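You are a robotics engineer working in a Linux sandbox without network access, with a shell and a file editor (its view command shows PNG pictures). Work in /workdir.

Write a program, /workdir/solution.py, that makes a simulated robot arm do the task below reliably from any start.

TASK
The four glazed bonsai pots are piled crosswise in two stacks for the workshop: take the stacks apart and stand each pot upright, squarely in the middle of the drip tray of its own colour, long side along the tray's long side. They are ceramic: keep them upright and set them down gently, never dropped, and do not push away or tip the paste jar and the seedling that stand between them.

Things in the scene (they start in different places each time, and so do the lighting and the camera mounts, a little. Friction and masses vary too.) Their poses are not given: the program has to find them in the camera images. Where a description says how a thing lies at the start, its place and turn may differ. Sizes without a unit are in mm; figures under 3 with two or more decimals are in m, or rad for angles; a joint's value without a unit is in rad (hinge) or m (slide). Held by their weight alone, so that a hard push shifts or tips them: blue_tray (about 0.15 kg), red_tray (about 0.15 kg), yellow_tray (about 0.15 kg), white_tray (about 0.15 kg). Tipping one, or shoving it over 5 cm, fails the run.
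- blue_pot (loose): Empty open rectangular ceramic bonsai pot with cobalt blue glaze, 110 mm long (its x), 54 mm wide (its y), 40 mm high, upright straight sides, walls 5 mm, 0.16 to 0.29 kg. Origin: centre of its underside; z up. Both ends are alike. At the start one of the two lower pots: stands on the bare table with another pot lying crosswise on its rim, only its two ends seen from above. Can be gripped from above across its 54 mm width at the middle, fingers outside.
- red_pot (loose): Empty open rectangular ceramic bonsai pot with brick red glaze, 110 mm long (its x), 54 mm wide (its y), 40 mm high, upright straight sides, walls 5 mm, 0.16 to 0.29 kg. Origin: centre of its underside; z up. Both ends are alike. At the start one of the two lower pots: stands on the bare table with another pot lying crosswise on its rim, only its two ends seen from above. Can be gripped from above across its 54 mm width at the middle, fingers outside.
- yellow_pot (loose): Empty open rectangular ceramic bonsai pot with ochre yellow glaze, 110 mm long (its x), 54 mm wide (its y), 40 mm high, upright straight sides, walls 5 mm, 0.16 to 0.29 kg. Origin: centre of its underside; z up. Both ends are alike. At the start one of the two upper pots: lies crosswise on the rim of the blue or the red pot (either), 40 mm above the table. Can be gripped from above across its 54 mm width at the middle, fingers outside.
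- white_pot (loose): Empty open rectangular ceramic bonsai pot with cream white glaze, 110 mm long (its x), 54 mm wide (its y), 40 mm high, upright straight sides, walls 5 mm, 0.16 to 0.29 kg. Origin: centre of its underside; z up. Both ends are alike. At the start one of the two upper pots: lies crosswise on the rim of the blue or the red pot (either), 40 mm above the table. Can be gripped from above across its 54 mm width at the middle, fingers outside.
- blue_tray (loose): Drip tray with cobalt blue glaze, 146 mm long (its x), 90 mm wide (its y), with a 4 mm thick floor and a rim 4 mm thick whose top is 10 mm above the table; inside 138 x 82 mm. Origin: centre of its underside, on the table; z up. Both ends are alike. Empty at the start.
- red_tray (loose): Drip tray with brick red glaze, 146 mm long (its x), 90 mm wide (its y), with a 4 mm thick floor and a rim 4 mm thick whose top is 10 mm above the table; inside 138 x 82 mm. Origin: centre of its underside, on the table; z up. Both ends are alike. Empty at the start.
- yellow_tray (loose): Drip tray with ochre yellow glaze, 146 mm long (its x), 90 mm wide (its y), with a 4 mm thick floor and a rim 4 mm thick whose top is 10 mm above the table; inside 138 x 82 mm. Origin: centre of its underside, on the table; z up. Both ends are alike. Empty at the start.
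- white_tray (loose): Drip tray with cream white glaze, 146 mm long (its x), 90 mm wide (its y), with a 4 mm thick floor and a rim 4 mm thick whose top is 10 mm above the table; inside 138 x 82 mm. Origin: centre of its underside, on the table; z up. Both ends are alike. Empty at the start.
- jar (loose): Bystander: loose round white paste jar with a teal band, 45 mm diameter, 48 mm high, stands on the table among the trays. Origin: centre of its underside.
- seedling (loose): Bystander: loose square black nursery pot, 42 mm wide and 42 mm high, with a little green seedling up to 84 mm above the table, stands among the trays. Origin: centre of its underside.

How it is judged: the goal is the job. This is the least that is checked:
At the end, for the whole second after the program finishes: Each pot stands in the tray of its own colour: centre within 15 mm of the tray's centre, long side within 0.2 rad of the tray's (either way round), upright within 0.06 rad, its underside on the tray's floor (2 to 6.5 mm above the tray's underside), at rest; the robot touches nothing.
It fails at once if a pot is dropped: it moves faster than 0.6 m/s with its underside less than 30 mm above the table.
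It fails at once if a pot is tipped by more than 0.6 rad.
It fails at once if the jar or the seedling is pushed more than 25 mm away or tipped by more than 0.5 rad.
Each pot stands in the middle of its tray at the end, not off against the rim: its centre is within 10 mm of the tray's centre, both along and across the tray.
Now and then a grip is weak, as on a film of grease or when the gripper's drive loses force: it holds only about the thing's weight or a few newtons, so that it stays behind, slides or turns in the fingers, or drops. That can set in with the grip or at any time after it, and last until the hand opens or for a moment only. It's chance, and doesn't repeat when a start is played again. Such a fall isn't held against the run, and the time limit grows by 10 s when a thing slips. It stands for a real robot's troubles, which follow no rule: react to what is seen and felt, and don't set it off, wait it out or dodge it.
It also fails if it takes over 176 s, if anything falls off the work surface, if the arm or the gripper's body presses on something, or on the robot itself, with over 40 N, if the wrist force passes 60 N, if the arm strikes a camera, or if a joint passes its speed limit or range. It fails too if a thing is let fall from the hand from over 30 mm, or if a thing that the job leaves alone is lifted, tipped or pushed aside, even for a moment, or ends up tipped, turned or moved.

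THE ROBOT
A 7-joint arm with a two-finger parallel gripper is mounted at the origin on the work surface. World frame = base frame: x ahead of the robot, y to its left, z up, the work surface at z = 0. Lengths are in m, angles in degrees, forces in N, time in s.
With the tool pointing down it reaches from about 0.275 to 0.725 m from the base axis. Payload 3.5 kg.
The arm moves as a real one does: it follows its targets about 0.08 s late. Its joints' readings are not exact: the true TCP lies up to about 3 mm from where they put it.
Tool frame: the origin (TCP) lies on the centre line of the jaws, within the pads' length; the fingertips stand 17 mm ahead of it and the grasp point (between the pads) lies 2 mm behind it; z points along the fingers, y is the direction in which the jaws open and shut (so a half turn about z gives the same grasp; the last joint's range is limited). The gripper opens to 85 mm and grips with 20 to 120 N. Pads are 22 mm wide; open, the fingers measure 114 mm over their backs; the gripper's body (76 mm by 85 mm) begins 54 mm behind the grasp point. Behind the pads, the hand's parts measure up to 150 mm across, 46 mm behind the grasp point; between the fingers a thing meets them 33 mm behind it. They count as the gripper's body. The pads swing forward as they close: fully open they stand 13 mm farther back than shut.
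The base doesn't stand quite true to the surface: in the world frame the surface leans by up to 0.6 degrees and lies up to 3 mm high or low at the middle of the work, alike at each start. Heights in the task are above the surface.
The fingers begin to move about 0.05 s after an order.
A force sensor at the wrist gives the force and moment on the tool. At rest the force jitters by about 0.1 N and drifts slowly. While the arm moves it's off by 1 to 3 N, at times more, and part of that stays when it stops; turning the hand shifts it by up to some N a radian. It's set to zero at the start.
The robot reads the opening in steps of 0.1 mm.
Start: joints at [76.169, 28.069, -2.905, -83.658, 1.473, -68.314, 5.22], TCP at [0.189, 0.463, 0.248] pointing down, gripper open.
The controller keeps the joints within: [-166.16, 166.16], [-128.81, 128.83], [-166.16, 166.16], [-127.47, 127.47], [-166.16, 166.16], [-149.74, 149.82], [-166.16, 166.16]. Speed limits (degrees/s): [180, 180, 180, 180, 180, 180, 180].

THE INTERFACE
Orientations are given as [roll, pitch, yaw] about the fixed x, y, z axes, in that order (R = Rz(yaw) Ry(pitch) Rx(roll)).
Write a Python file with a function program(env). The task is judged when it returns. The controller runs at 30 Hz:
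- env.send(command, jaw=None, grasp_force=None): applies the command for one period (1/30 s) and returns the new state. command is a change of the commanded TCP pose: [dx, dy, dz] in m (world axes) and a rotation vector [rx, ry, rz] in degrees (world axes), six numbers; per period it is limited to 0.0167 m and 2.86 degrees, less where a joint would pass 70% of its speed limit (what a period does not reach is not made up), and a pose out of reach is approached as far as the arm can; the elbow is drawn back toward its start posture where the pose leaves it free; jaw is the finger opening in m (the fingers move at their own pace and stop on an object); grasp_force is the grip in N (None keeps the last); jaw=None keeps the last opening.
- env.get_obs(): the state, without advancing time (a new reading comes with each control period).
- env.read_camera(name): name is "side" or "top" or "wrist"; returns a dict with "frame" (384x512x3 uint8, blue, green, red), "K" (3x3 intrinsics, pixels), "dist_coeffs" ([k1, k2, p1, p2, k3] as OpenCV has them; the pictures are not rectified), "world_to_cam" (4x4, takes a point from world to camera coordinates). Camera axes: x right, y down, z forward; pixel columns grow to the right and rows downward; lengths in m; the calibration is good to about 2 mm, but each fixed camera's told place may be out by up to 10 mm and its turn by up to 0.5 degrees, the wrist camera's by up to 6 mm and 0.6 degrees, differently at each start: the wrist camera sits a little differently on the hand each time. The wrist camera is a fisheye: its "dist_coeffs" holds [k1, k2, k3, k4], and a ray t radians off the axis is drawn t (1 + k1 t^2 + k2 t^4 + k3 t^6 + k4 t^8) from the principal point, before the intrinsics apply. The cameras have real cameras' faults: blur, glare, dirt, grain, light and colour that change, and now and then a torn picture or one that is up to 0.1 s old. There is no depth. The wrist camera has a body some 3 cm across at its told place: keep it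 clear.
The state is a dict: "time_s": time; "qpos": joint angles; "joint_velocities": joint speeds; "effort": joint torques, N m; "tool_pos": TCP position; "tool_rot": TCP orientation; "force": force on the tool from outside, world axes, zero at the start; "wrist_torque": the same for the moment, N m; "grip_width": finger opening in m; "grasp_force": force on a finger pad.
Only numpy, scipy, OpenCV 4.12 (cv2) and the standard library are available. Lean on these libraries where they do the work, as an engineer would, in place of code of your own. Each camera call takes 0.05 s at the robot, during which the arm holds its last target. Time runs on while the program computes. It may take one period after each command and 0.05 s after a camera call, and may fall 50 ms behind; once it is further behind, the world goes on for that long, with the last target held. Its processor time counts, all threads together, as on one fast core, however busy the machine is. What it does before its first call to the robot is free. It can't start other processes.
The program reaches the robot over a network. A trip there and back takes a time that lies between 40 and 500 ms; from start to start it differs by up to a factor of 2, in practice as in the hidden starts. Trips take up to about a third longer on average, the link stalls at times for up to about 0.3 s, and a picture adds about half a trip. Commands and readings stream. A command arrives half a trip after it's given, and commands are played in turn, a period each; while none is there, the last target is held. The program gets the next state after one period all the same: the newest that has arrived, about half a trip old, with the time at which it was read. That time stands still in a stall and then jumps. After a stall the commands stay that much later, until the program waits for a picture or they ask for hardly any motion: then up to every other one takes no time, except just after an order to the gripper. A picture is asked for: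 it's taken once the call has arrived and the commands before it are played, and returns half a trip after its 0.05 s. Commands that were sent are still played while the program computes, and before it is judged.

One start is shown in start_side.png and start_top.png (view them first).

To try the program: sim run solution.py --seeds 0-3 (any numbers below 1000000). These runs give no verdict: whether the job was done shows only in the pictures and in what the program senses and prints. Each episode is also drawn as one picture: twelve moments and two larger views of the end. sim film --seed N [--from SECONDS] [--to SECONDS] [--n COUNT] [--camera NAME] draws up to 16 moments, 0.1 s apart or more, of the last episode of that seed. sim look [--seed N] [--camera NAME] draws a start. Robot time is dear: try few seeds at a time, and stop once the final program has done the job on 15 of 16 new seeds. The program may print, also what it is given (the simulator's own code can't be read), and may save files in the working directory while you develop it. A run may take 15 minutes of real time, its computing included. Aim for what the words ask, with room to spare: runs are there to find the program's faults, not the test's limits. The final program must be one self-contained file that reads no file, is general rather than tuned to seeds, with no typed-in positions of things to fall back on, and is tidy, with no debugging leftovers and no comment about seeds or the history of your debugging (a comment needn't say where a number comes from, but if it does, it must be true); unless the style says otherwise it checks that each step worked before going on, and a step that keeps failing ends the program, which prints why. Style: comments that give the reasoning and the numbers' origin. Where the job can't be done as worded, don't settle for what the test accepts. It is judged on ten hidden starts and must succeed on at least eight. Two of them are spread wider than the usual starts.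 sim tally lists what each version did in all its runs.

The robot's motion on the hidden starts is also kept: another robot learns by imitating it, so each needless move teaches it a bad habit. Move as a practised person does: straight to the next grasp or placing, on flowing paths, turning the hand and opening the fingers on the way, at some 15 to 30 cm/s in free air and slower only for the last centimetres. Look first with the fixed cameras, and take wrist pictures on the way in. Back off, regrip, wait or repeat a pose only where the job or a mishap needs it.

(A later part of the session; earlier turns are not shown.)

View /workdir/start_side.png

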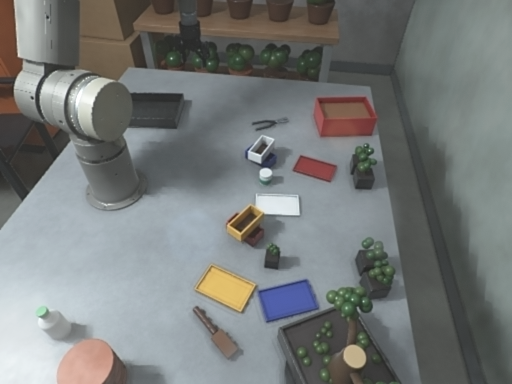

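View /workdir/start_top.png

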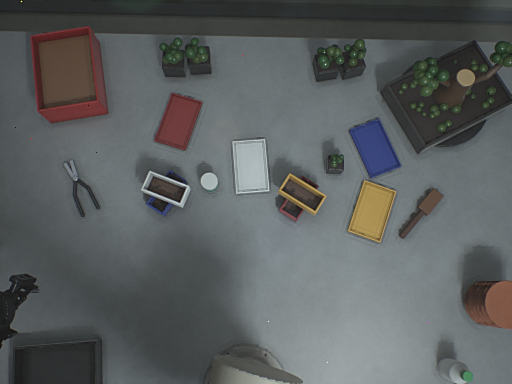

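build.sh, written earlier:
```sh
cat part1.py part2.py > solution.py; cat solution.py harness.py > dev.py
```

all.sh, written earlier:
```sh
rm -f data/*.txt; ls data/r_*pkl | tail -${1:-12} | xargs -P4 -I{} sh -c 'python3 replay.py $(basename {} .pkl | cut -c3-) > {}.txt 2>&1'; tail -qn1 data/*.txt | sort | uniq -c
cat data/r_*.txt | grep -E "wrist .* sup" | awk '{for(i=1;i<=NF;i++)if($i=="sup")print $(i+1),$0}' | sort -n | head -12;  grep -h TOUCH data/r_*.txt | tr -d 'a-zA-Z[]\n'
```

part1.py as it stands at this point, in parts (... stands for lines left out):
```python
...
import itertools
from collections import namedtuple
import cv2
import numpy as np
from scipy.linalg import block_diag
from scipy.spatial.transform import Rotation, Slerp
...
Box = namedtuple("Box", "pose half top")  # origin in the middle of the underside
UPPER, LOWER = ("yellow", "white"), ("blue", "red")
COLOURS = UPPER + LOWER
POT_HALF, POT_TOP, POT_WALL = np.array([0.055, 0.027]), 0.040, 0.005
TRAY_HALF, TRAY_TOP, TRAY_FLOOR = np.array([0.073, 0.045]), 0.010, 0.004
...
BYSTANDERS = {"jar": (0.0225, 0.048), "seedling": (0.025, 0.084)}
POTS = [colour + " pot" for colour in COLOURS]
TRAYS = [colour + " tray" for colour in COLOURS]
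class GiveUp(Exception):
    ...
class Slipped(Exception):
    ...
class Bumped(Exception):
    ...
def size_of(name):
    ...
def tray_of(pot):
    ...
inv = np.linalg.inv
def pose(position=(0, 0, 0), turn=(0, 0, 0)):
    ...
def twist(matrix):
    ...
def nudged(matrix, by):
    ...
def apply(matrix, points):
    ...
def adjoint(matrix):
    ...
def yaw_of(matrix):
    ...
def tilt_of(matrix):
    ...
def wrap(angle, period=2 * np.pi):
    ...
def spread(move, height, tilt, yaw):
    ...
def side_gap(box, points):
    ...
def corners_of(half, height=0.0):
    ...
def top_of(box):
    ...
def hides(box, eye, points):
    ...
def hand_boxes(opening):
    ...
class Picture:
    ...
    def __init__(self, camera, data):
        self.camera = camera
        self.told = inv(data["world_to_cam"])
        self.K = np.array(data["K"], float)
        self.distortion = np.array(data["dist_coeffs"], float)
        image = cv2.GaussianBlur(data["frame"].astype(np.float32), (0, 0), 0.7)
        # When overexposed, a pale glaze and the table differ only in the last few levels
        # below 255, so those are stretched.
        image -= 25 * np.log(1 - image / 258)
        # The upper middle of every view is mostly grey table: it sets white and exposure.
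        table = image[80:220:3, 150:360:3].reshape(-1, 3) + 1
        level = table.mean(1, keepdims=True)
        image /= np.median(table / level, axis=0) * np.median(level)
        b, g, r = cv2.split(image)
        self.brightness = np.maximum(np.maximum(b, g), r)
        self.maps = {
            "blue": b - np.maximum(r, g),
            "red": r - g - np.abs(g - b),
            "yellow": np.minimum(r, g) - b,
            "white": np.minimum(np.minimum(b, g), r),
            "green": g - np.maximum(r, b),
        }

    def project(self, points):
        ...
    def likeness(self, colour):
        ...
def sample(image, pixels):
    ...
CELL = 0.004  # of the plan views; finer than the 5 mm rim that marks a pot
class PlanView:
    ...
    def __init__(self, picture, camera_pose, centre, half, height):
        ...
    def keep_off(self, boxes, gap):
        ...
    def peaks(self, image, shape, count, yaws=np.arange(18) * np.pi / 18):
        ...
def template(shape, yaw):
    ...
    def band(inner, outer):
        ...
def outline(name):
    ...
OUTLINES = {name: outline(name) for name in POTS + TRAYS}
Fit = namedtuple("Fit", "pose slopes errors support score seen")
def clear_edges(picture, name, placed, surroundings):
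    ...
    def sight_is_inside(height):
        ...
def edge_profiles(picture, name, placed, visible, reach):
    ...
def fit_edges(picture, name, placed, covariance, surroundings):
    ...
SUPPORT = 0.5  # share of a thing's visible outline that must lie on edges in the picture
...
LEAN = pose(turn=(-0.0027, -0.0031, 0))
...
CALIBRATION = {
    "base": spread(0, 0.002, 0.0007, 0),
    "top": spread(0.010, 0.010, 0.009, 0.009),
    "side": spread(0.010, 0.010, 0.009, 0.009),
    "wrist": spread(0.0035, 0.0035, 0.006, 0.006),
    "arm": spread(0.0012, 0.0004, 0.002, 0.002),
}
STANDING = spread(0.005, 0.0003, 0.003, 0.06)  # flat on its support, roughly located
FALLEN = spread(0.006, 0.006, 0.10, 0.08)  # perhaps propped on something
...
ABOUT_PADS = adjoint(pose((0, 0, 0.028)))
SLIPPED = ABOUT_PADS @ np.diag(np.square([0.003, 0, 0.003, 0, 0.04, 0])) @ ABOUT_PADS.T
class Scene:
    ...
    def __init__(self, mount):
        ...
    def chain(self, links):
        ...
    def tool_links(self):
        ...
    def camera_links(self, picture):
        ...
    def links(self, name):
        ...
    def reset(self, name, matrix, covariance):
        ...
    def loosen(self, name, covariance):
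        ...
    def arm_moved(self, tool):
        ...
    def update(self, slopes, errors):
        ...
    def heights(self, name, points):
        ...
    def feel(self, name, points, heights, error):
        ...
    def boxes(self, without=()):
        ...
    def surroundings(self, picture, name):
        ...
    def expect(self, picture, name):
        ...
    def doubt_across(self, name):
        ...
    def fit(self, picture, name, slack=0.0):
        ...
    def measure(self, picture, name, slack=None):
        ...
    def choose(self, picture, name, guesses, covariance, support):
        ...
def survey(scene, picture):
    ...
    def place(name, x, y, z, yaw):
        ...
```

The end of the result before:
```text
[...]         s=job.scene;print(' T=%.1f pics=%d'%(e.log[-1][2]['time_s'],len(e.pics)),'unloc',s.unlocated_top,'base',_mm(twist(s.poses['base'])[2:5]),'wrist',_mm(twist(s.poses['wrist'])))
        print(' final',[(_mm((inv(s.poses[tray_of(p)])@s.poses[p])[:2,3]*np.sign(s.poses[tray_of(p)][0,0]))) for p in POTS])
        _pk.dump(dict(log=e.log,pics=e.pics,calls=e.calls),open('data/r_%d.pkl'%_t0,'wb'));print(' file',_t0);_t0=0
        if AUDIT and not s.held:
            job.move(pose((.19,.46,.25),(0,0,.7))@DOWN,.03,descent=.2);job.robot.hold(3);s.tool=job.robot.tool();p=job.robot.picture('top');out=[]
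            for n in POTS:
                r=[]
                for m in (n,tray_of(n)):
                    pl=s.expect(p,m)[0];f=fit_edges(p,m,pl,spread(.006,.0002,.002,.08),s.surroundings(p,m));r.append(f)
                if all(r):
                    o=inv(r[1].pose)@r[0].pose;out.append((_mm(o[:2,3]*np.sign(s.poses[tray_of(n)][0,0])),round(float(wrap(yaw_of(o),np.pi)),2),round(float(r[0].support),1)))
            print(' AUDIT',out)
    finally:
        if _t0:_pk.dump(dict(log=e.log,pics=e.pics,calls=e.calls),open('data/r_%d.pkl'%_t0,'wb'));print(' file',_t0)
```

```bash
cd /workdir && grep -n "def look_around" -A32 part2.py; for f in 1799220998154284619 1799221035761902520 1799221826623120132 1799221826709362614; do echo == $f; grep -v "^   " data/r_$f.pkl.txt | tail -12 | cut -c1-200; grep False data/r_$f.pkl.txt | tail -8; done; cat replay.py
```

```text
302:    def look_around(self, picture, done):
303-        """Measures what else stands near: that calibrates, and checks pots set down before."""
304-        scene = self.scene
305-        for name in TRAYS + POTS:
306-            near = np.linalg.norm(scene.poses[name][:2, 3] - scene.tool[:2, 3]) < 0.3
307-            if (name in scene.known and name not in done and (near or picture.camera != "wrist")
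308-                    and scene.measure(picture, name, STANDING if name in self.unchecked else None)):
309-                self.unchecked.discard(name)
310-
311-    def search(self, picture, name):
312-        """Seeks a thing that is not where it was expected, within 20 cm of there."""
313-        scene = self.scene
314-        camera = scene.chain(scene.camera_links(picture))[0]
315-        image, guesses = picture.likeness(name.split()[0]), []
316-        for z in (0.0, POT_TOP) if name in POTS else (0.0,):
317-            view = PlanView(picture, camera, scene.poses[name][:2, 3], (0.2, 0.2),
318-                            z + size_of(name)[1])
319-            guesses += [pose((x, y, z), (0, 0, yaw))
320-                        for _, x, y, yaw in view.peaks(image, name.split()[1], 2)]
321-        covariance = FALLEN if name in POTS else STANDING
322-        found = scene.choose(picture, name, guesses, covariance, SUPPORT + 0.1)
323-        if found is None:
324-            return False
325-        scene.reset(name, found, covariance)
326-        scene.known.add(name)
327-        scene.measure(picture, name)
328-        # A pot that seems to lie about flat on the table, a tray or a pot does lie flat.
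329-        feet = corners_of(POT_HALF)
330-        level = max([0.0] + [top_of(box) if box.top > TRAY_TOP else TRAY_FLOOR
331-                             for box in scene.boxes([name]) if side_gap(box, found[:3, 3]) < 0])
332-        if name in POTS and np.abs(scene.heights(name, feet)[0] - level).max() < 0.005:
333-            scene.feel(name, feet, level, 0.0005)
334-        return True
== 1799220998154284619
t 22.5 ['blue pot'] base [-1.1 -2.6 -3.1] wrist [-3.8 -4.5  1.3  1.6  3.5  2.8] arm [ 0.4 -0.9 -0.1 -0.4 -0.   1.6] held 
t 27.1 ['blue pot', 'blue tray'] base [-0.9 -2.7 -3.1] wrist [-3.5 -4.   0.5  3.2  0.7  2.2] arm [-0.3  0.4 -0.1  0.1  0.9 -0.3] held [ 2.3  0.  28.2  2.8 -5.8 -3. ]
TOUCH blue pot [3.8]
t 31.6 ['yellow pot'] base [-0.8 -2.7 -3.1] wrist [-3.5 -3.1  0.7  4.   0.   2.2] arm [-0.7 -0.3 -0.1  0.3  0.4 -1.1] held 
t 35.6 ['yellow pot', 'yellow tray'] base [-0.9 -2.7 -3. ] wrist [-3.3 -3.3  0.6  4.2 -0.3  3.4] arm [ 0.8  0.6  0.1 -0.2  0.1  0.9] held [ 0.3 -0.1 29.4 -4.9  0.3 -5.1]
TOUCH yellow pot [3.8]
t 40.2 ['red pot'] base [-0.9 -2.8 -3.1] wrist [-3.2 -3.4  0.5  4.8 -0.8  2.8] arm [-0.1  1.2 -0.1  0.2  0.4 -1.2] held 
t 44.9 ['red pot', 'red tray'] base [-0.9 -2.8 -3.1] wrist [-3.1 -3.3  0.5  5.  -1.1  2.4] arm [-0.1 -0.8 -0.1  0.   0.1 -1.9] held [ 1.3 -0.1 28.2 -3.5 -4.1 -4.4]
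TOUCH red pot [4.]
t 49.3 [] base [-0.9 -2.8 -3. ] wrist [-3.1 -3.1  0.6  5.2 -1.4  2.3] arm [-0.6 -0.8  0.2  0.8 -0.1 -0.6] held 
t 55.2 [] base [-0.9 -2.8 -3. ] wrist [-3.1 -3.3  0.6  4.9 -1.3  2.1] arm [-0.6 -0.8  0.2  0.8 -0.1 -0.6] held 
Stopped: log ends.
== 1799221035761902520
t 19.0 ['white pot'] base [-1.2 -2.6 -3.2] wrist [-4.1 -4.8  2.5  2.9 -6.9  8.3] arm [ 0.9  0.1  0.   0.   0.4 -0.6] held 
t 23.5 ['white pot', 'white tray'] base [-1.2 -2.6 -3.2] wrist [-4.1 -4.   2.7  1.8 -7.   7.3] arm [-0.1 -1.7  0.1  0.8 -0.5 -0.7] held [-1.9 -0.1 26.9 -4.8 -4.6 -4.3]
TOUCH white pot [4.1]
t 29.9 ['blue pot'] base [-1.2 -2.6 -3.2] wrist [-4.1 -2.4  3.2  1.5 -7.8  7.5] arm [-0.7 -2.2  0.2  1.2 -0.5  0.2] held 
t 35.2 ['blue pot', 'blue tray'] base [-1.3 -2.5 -3.4] wrist [-4.  -2.4  3.1  2.1 -7.7  8.6] arm [-0.4  1.   0.2 -1.4 -0.1  1.6] held [ 1.9 -0.2 25.1 -8.  -2.4 -3.7]
TOUCH blue pot [3.5]
t 40.4 ['red pot'] base [-1.3 -2.2 -3.3] wrist [-4.2 -2.2  3.3  1.2 -6.   8.6] arm [-0.6 -0.5  0.3 -1.9 -1.2  0.1] held 
t 45.3 ['red pot', 'red tray'] base [-1.3 -2.3 -3.2] wrist [-4.1 -2.   3.2  1.8 -6.7  9.3] arm [ 0.4 -0.6  0.   1.1  0.1  1.1] held [ 1.4 -0.  25.9 -6.  -0.7 -4. ]
TOUCH red pot [4.4]
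t 49.7 [] base [-1.3 -2.3 -3.2] wrist [-4.  -1.9  3.3  2.1 -6.9  9.7] arm [ 0.5 -0.7  0.   0.6  0.5  1.2] held 
t 49.7 [] base [-1.4 -2.3 -3.2] wrist [-4.  -1.9  3.3  2.1 -7.   9.7] arm [ 0.5 -0.7  0.   0.6  0.5  1.2] held 
Stopped: log ends.
   top white pot  False sup 0.47 n 38 innov [ 7.1  2.8  0.5  1.6  0.  18.6] rms 2.79 
== 1799221826623120132
TOUCH white pot [4.2]
t 13.3 ['red pot'] base [ 0.3 -2.8 -3.3] wrist [-1.6 -1.3 -1.3  1.2  1.4  2.2] arm [ 0.4 -0.3  0.1  0.7 -0.2  1.3] held 
t 17.4 ['red pot', 'red tray'] base [ 0.2 -2.7 -3.3] wrist [-1.1 -1.4 -0.8  1.7  0.7  1.7] arm [-0.3  0.6  0.1  0.3 -0.4 -0. ] held [ 1.4 -0.1 27.6 -1.8 -0.7 -3.3]
TOUCH red pot [4.2]
t 22.1 ['yellow pot'] base [ 0.1 -2.8 -3.3] wrist [-1.3 -1.2 -0.8  1.9  1.3  1. ] arm [-1.1 -0.3 -0.  -0.3 -0.1  0.4] held 
t 26.0 ['yellow pot', 'yellow tray'] base [ 0.  -2.7 -3.4] wrist [-1.2 -1.3 -0.7  2.2  1.1  1.4] arm [ 0.1  1.2  0.  -0.3  0.   0. ] held [ 0.9 -0.  27.5 -1.2 -2.  -3.2]
TOUCH yellow pot [3.8]
t 30.8 ['blue pot'] base [ 0.  -2.6 -3.4] wrist [-1.3 -1.2 -0.6  3.1  1.8  0.6] arm [ 0.5  0.4  0.1 -0.6  0.3 -1.4] held 
t 35.3 ['blue pot', 'blue tray'] base [-0.  -2.6 -3.5] wrist [-1.3 -1.2 -0.6  2.4  1.4 -0.1] arm [-0.3  0.2 -0.2  0.7 -0.1 -1.3] held [ 1.8  0.1 26.9 -1.6  0.6 -0.8]
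TOUCH blue pot [4.4]
t 38.3 [] base [-0.  -2.5 -3.5] wrist [-1.3 -1.2 -0.6  2.1  1.3 -0.5] arm [-0.4  0.4 -0.2  0.6 -0.1 -1. ] held 
Stopped: log ends.
   wrist blue pot  False sup 0.49 n 44 innov [  0.1  -0.    0.1  -0.2   0.1 -20.3] rms 2.16 
== 1799221826709362614
t 12.4 ['yellow pot'] base [-0.3 -2.7 -3.1] wrist [ 0.7 -0.9  1.5 -1.8 10.3  1.5] arm [ 0.6 -0.  -0.1  0.2  0.6  0. ] held 
t 17.4 ['yellow pot', 'yellow tray'] base [-0.3 -2.7 -3.2] wrist [ 0.9 -0.9  1.2 -2.8  7.3  5.1] arm [ 0.8  0.5 -0.   0.2  0.1  0.9] held [-2.4  0.2 27.8 -4.7 -3.7 -5.2]
TOUCH yellow pot [4.]
t 22.4 ['blue pot'] base [-0.2 -2.7 -3.2] wrist [ 1.2 -1.   1.  -4.6  5.   4.3] arm [ 0.2 -0.1 -0.2  0.9 -0.2 -0.1] held 
t 25.8 ['blue pot', 'blue tray'] base [-0.2 -2.7 -3.2] wrist [ 1.4 -0.7  1.1 -4.3  4.1  3.6] arm [-0.7  1.2 -0.   0.2  0.1 -0.6] held [-0.2 -0.2 31.2 -1.3 -3.4 -2.8]
TOUCH blue pot [4.6]
t 31.0 ['red pot'] base [-0.2 -2.7 -3.2] wrist [ 1.4 -0.6  1.  -3.   5.   3.7] arm [-0.1  0.5 -0.1 -0.7  1.  -0.8] held 
t 35.9 ['red pot', 'red tray'] base [-0.1 -2.8 -3.1] wrist [ 1.4 -0.6  0.9 -2.4  3.7  2. ] arm [-0.4 -0.2 -0.1  2.2  0.1 -1.5] held [ 2.4  0.4 29.5  0.1  1.7  0.5]
TOUCH red pot [1.5]
t 38.0 [] base [-0.1 -2.7 -3.1] wrist [ 1.4 -0.7  0.9 -2.5  3.2  1.4] arm [-0.5 -0.9  0.   1.2 -0.3 -0.9] held 
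t 38.0 [] base [-0.1 -2.7 -3.1] wrist [ 1.4 -0.6  0.9 -2.5  3.6  1.4] arm [-0.4 -0.8  0.   1.1 -0.4 -0.8] held 
Stopped: log ends.
   wrist red pot  False sup 0.45 n 48 innov [  1.    1.5  -0.   -0.1   0.3 -42.2] rms 3.16 
   top red pot  False sup 0.28 n 25 innov [ -1.   18.7  -0.4  -0.5  -0.5 -65.1] rms 1.70 
"""re-run the estimator on a log; motion is skipped ahead to the logged events"""
import pickle,glob,sys,cv2,numpy as np,solution as S,dbg
np.set_printoptions(precision=1,suppress=True,linewidth=200)
d=pickle.load(open(glob.glob('data/r_*%s.pkl'%sys.argv[1])[0],'rb'))
class Env:
    k=0;pi=0
    def get_obs(s):return d['log'][min(s.k,len(d['log'])-1)][2] if s.k else d['calls'][0][1]
    def read_camera(s,n):
        for i in range(s.pi,len(d['pics'])):
            p=d['pics'][i]
            if p['k']>=s.k and p['name']==n: s.pi=i+1;s.k=p['k'];s.last=p;return p
        raise S.GiveUp('log ends')
    def seek(s,f):
        for i in range(s.k,len(d['log'])):
            if f(i):s.k=i;return
        raise S.GiveUp('log ends')
def grip(r):
    e.seek(lambda i:d['log'][i][1]['jaw']==S.SHUT);e.seek(lambda i:d['log'][i][2]['grasp_force']>10);r.state=e.get_obs();r.target=r.tool();return True
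def touch(r,*a):
    e.seek(lambda i:i+2<len(d['log']) and d['log'][i+2][1]['jaw']==S.RELEASE);r.state=e.get_obs();r.target=r.tool();return -1
S.Robot.grip=grip;S.Robot.touch_down=touch
S.Robot.hold=S.Robot.back_off=lambda *a:None
def follow(r,path,holding,*a):
    r.target=path[-1]
    if holding:
        for i in range(e.k,len(d['log'])):
            if d['log'][i][1]['jaw'] not in (None,S.SHUT):break
            if d['log'][i][2]['grip_width']<.049:
                e.k=i;r.state=e.get_obs();raise S.Slipped(r.tool())
ih=S.Job.is_home
S.Job.is_home=lambda j,p: j.scene.held==p or ih(j,p)
S.Robot.follow=follow
sd=S.Job.set_down
def sdn(j,n,g):
    r=sd(j,n,g);print('TOUCH',n,j.scene.heights(n,np.zeros((1,3)))[0]*1000);return r
S.Job.set_down=sdn
ALL=0;e=Env();ims=[]
m=S.Scene.measure
def meas(s,p,n,slack=None):
    if ALL:pass
    pl,sl=s.expect(p,n);f=s.fit(p,n,0. if slack is None else slack);P=s.covariance[s.slot[n],s.slot[n]].trace();r=m(s,p,n,slack)
    if f and (len(sys.argv)>2 or slack is not None):print('  ',p.camera,n,'HELD' if n==s.held else '',r,'sup %.2f n %d'%(f.support,f.seen),'innov',S.twist(S.inv(pl)@f.pose)*1000,'rms %.2f'%np.sqrt((f.errors**2).sum()),'LOOSE' if s.covariance[s.slot[n],s.slot[n]].trace()>P*1.05 else '')
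    return r
S.Scene.measure=meas
la=S.Job.look_around
def look(j,p,done):
    la(j,p,done);s=j.scene
    print('t',round(j.robot.state['time_s'],1),done,'base',S.twist(s.poses['base'])[2:5]*1000,'wrist',S.twist(s.poses['wrist'])*1000,'arm',S.twist(s.poses['arm'])*1000,'held',S.twist(s.poses[s.held]@S.DOWN)*1000 if s.held else '')
    if p.camera=='wrist':ims.append(dbg.draw(S,s,p,e.last['frame'],3)[240:800,420:1110])
S.Job.look_around=look
S.program(e)
ims+=[ims[0]*0]*3
cv2.imwrite('v.png',np.vstack([np.hstack(ims[i:i+3]) for i in range(0,len(ims)-3,3)]))
```

```bash
cd /workdir && OMP_NUM_THREADS=1 python3 replay.py 709362614 | tail -22; grep -H TOUCH data/r_*.txt | awk -F'[][]' '$2<2.8||$2>5.2'
```

View /workdir/v.png

```text
t 17.4 ['yellow pot', 'yellow tray'] base [-0.3 -2.7 -3.2] wrist [ 0.9 -0.9  1.2 -2.8  7.3  5.1] arm [ 0.8  0.5 -0.   0.2  0.1  0.9] held [-2.4  0.2 27.8 -4.7 -3.7 -5.2]
TOUCH yellow pot [4.]
   wrist blue pot  True sup 0.82 n 82 innov [  0.2   0.1  -0.4   2.4   3.  -12.3] rms 3.10 
t 22.4 ['blue pot'] base [-0.2 -2.7 -3.2] wrist [ 1.2 -1.   1.  -4.6  5.   4.3] arm [ 0.2 -0.1 -0.2  0.9 -0.2 -0.1] held 
   wrist blue pot HELD True sup 0.88 n 41 innov [ 0.8  0.3 -0.6 -1.1  4.9  2.6] rms 1.27 
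   wrist blue tray  True sup 0.92 n 28 innov [  0.8   2.9   0.2  -0.1  -0.3 -19.4] rms 1.80 
t 25.8 ['blue pot', 'blue tray'] base [-0.2 -2.7 -3.2] wrist [ 1.4 -0.7  1.1 -4.3  4.1  3.6] arm [-0.7  1.2 -0.   0.2  0.1 -0.6] held [-0.2 -0.2 31.2 -1.3 -3.4 -2.8]
TOUCH blue pot [4.6]
   wrist red pot  True sup 0.97 n 79 innov [-0.3 -0.9  0.2  1.5 -2.9  0.1] rms 3.29 
   wrist blue pot  True sup 0.78 n 48 innov [  1.1   2.5  -0.2   0.5  -0.9 -25.6] rms 1.46 
t 31.0 ['red pot'] base [-0.2 -2.7 -3.2] wrist [ 1.4 -0.6  1.  -3.   5.   3.7] arm [-0.1  0.5 -0.1 -0.7  1.  -0.8] held 
   wrist red pot HELD True sup 0.85 n 41 innov [ 1.2 -0.5  2.6 -0.8 -4.9  0.2] rms 1.82 
   wrist red tray  True sup 0.86 n 28 innov [ -1.1  -2.3   0.1   0.    0.  -27.2] rms 1.57 
   wrist yellow pot  True sup 0.81 n 54 innov [-1.5  1.4  0.1 -2.1  0.  -4.1] rms 2.48 
t 35.9 ['red pot', 'red tray'] base [-0.1 -2.8 -3.1] wrist [ 1.4 -0.6  0.9 -2.4  3.7  2. ] arm [-0.4 -0.2 -0.1  2.2  0.1 -1.5] held [ 2.4  0.4 29.5  0.1  1.7  0.5]
TOUCH red pot [1.5]
   wrist red pot  False sup 0.45 n 48 innov [  1.    1.5  -0.   -0.1   0.3 -42.2] rms 3.16 
t 38.0 [] base [-0.1 -2.7 -3.1] wrist [ 1.4 -0.7  0.9 -2.5  3.2  1.4] arm [-0.5 -0.9  0.   1.2 -0.3 -0.9] held 
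   top white pot  True sup 0.77 n 38 innov [ 1.1  1.   0.2  0.6  0.  -7. ] rms 1.03 
   top red pot  False sup 0.28 n 25 innov [ -1.   18.7  -0.4  -0.5  -0.5 -65.1] rms 1.70 
t 38.0 [] base [-0.1 -2.7 -3.1] wrist [ 1.4 -0.6  0.9 -2.5  3.6  1.4] arm [-0.4 -0.8  0.   1.1 -0.4 -0.8] held 
Stopped: log ends.
data/r_1799220898049723604.pkl.txt:TOUCH white pot [5.9]
data/r_1799220998132886317.pkl.txt:TOUCH red pot [6.5]
data/r_1799220998154284619.pkl.txt:TOUCH white pot [8.2]
data/r_1799221035654615677.pkl.txt:TOUCH yellow pot [6.8]
data/r_1799221037008587625.pkl.txt:TOUCH blue pot [1.8]
data/r_1799221050145417460.pkl.txt:TOUCH blue pot [-0.3]
data/r_1799221826676880588.pkl.txt:TOUCH yellow pot [0.4]
data/r_1799221826676880588.pkl.txt:TOUCH red pot [5.9]
data/r_1799221826678840881.pkl.txt:TOUCH blue pot [1.9]
data/r_1799221826709362614.pkl.txt:TOUCH red pot [1.5]
data/r_1799221868194089440.pkl.txt:TOUCH red pot [1.5]
```

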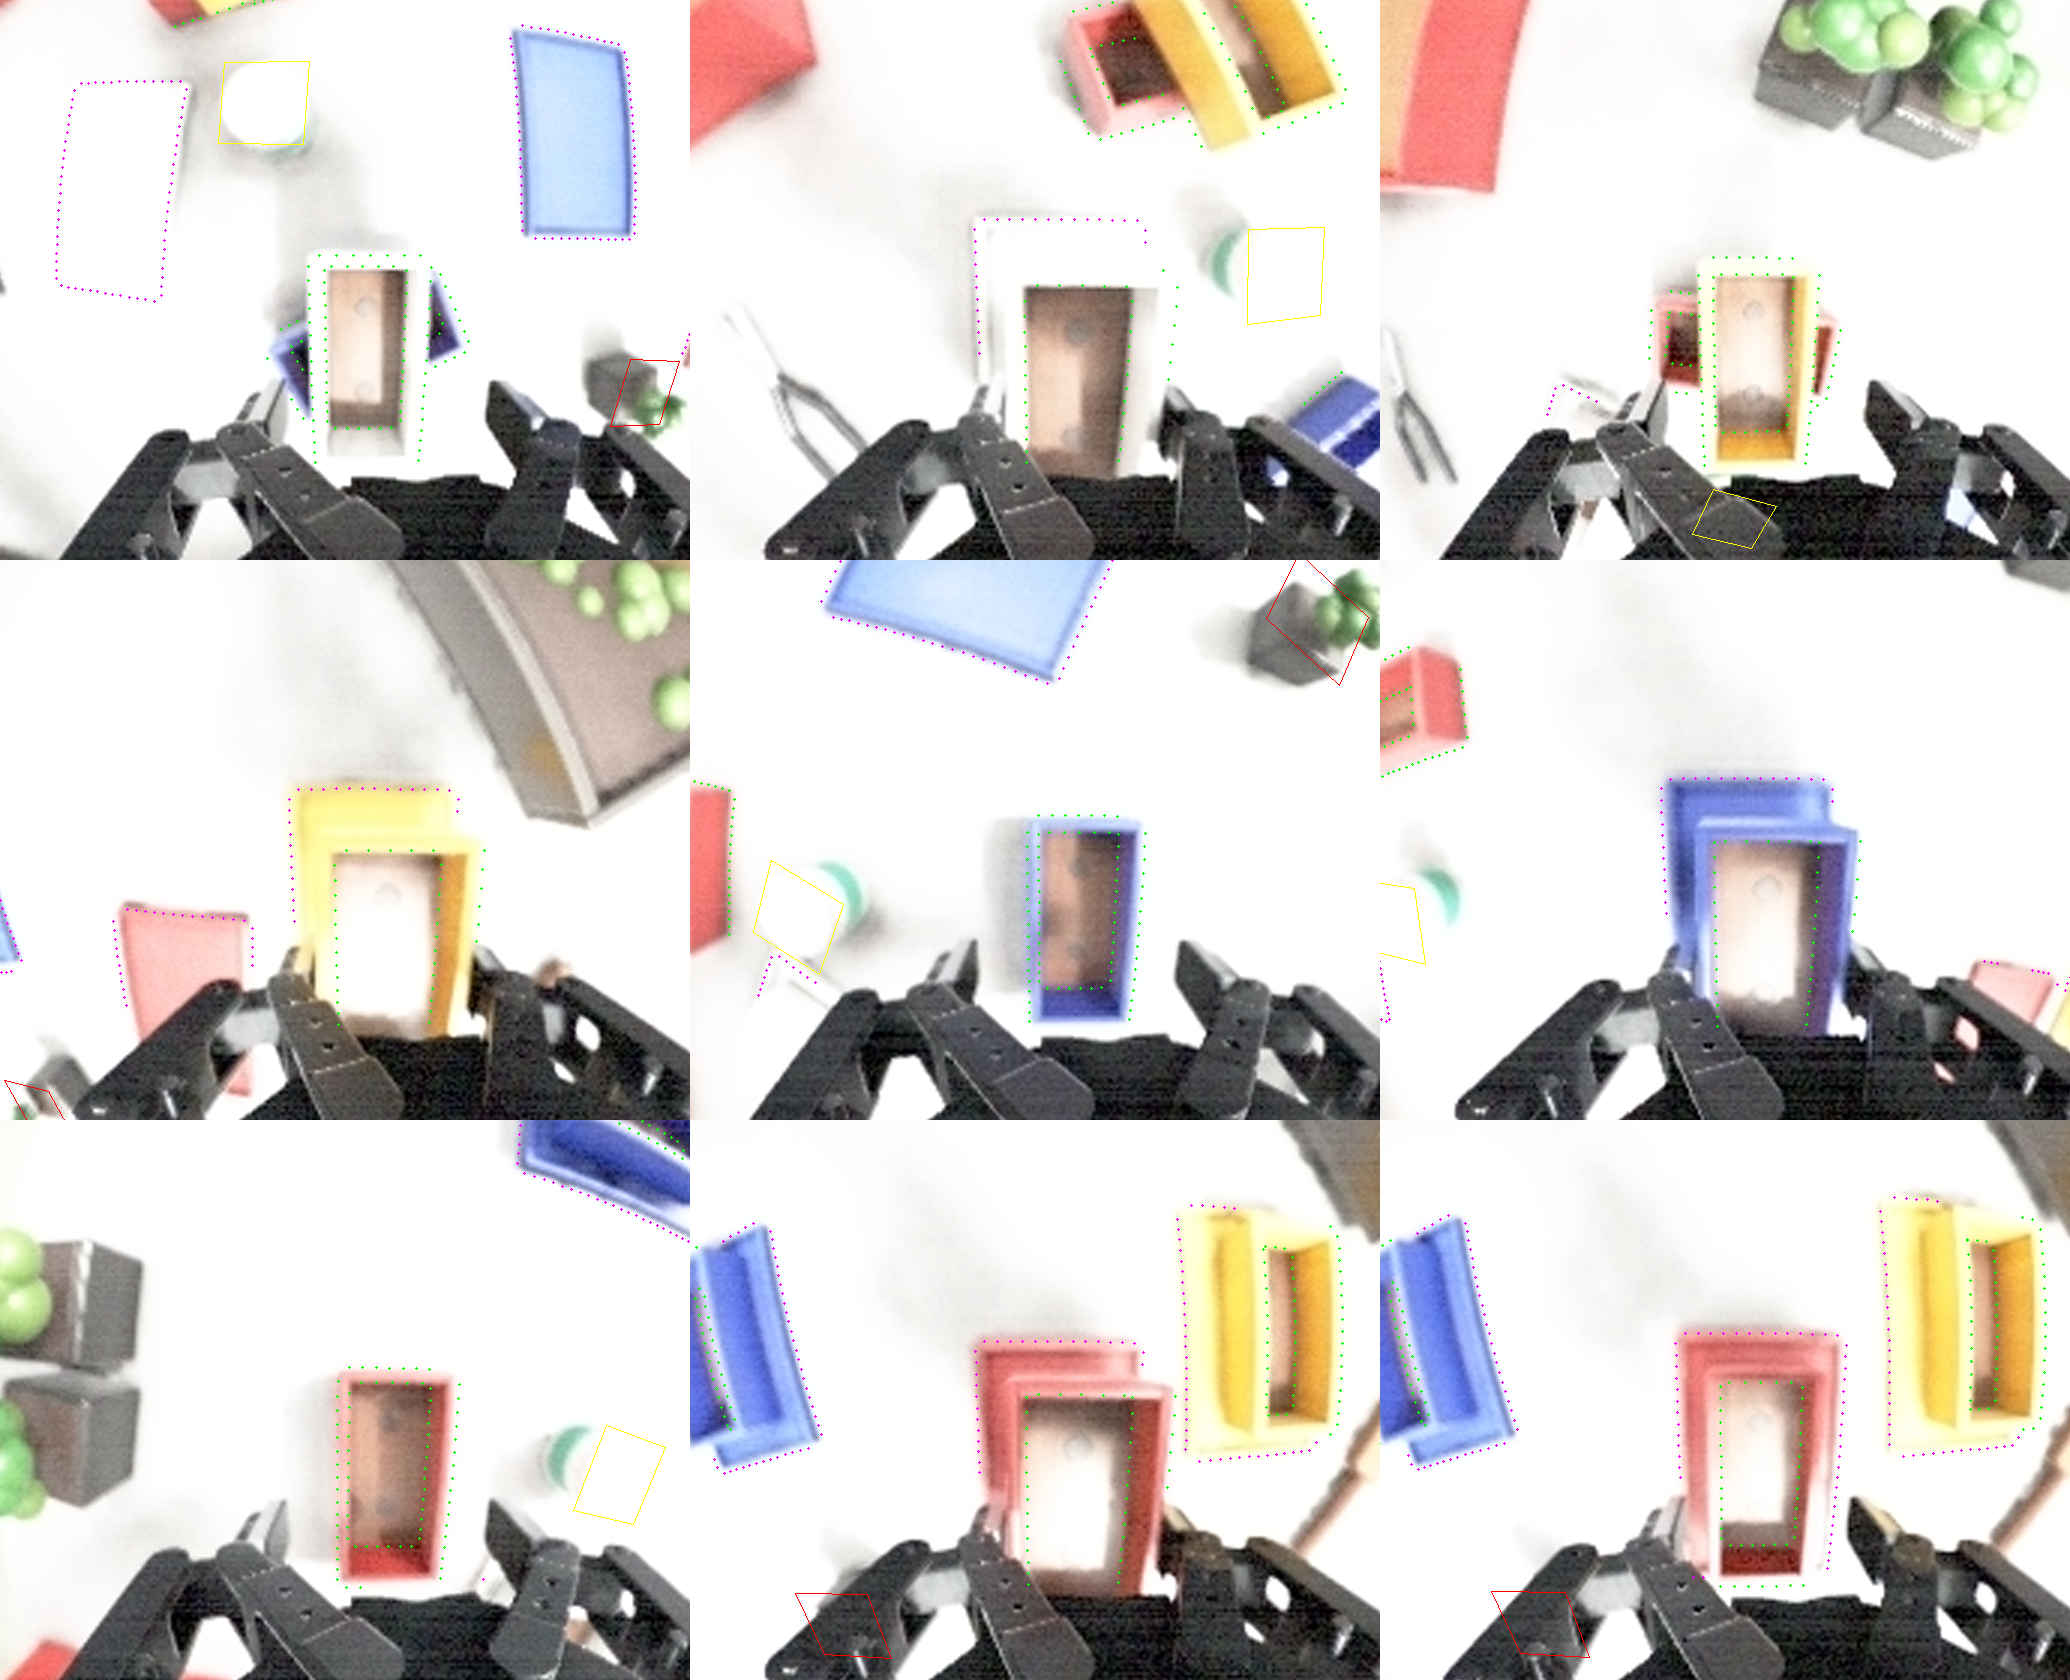

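```bash
cd /workdir && export OMP_NUM_THREADS=1; cat > stat.sh <<'E'
sh all.sh 20 >/dev/null; tail -qn1 data/*.txt | sort | uniq -c
for c in white yellow red blue; do grep -hE "wrist $c .* sup" data/r_*.txt | awk -v c=$c '{for(i=1;i<=NF;i++)if($i=="sup"){s+=$(i+1);n++;if($(i+1)<0.6)l++}}END{print c,s/n,l,n}'; done
grep -h TOUCH data/r_*.txt | awk -F'[][]' '{s+=($2-4)^2;n++; if($2<2.8||$2>5.2)printf "%s ",$2}END{print "rms",sqrt(s/n)}'
E
sh stat.sh; cp part1.py p1.bak
python3 - <<'E'
s=open('part1.py').read()
s=s.replace("image -= 25 * np.log(1 - image / 258)","image -= 0 * np.log(1 - image / 258)")
open('part1.py','w').write(s)
E
sh build.sh; sh stat.sh; cp p1.bak part1.py; sh build.sh
```

```text
     15 All four pots stand in their trays.
      5 Stopped: log ends.
white 0.922533 1 75
yellow 0.905769 1 78
red 0.873205 3 78
blue 0.885405 4 74
5.9 6.5 8.2 6.8 1.8 -0.3 0.4 5.9 1.9 1.5 1.5 rms 1.13159
     18 All four pots stand in their trays.
      2 Stopped: log ends.
white 0.895443 3 79
yellow 0.890769 4 78
red 0.878378 3 74
blue 0.901286 2 70
5.5 6.7 8.2 6.8 2.1 1.2 1.1 5.4 2.5 rms 0.933156
```

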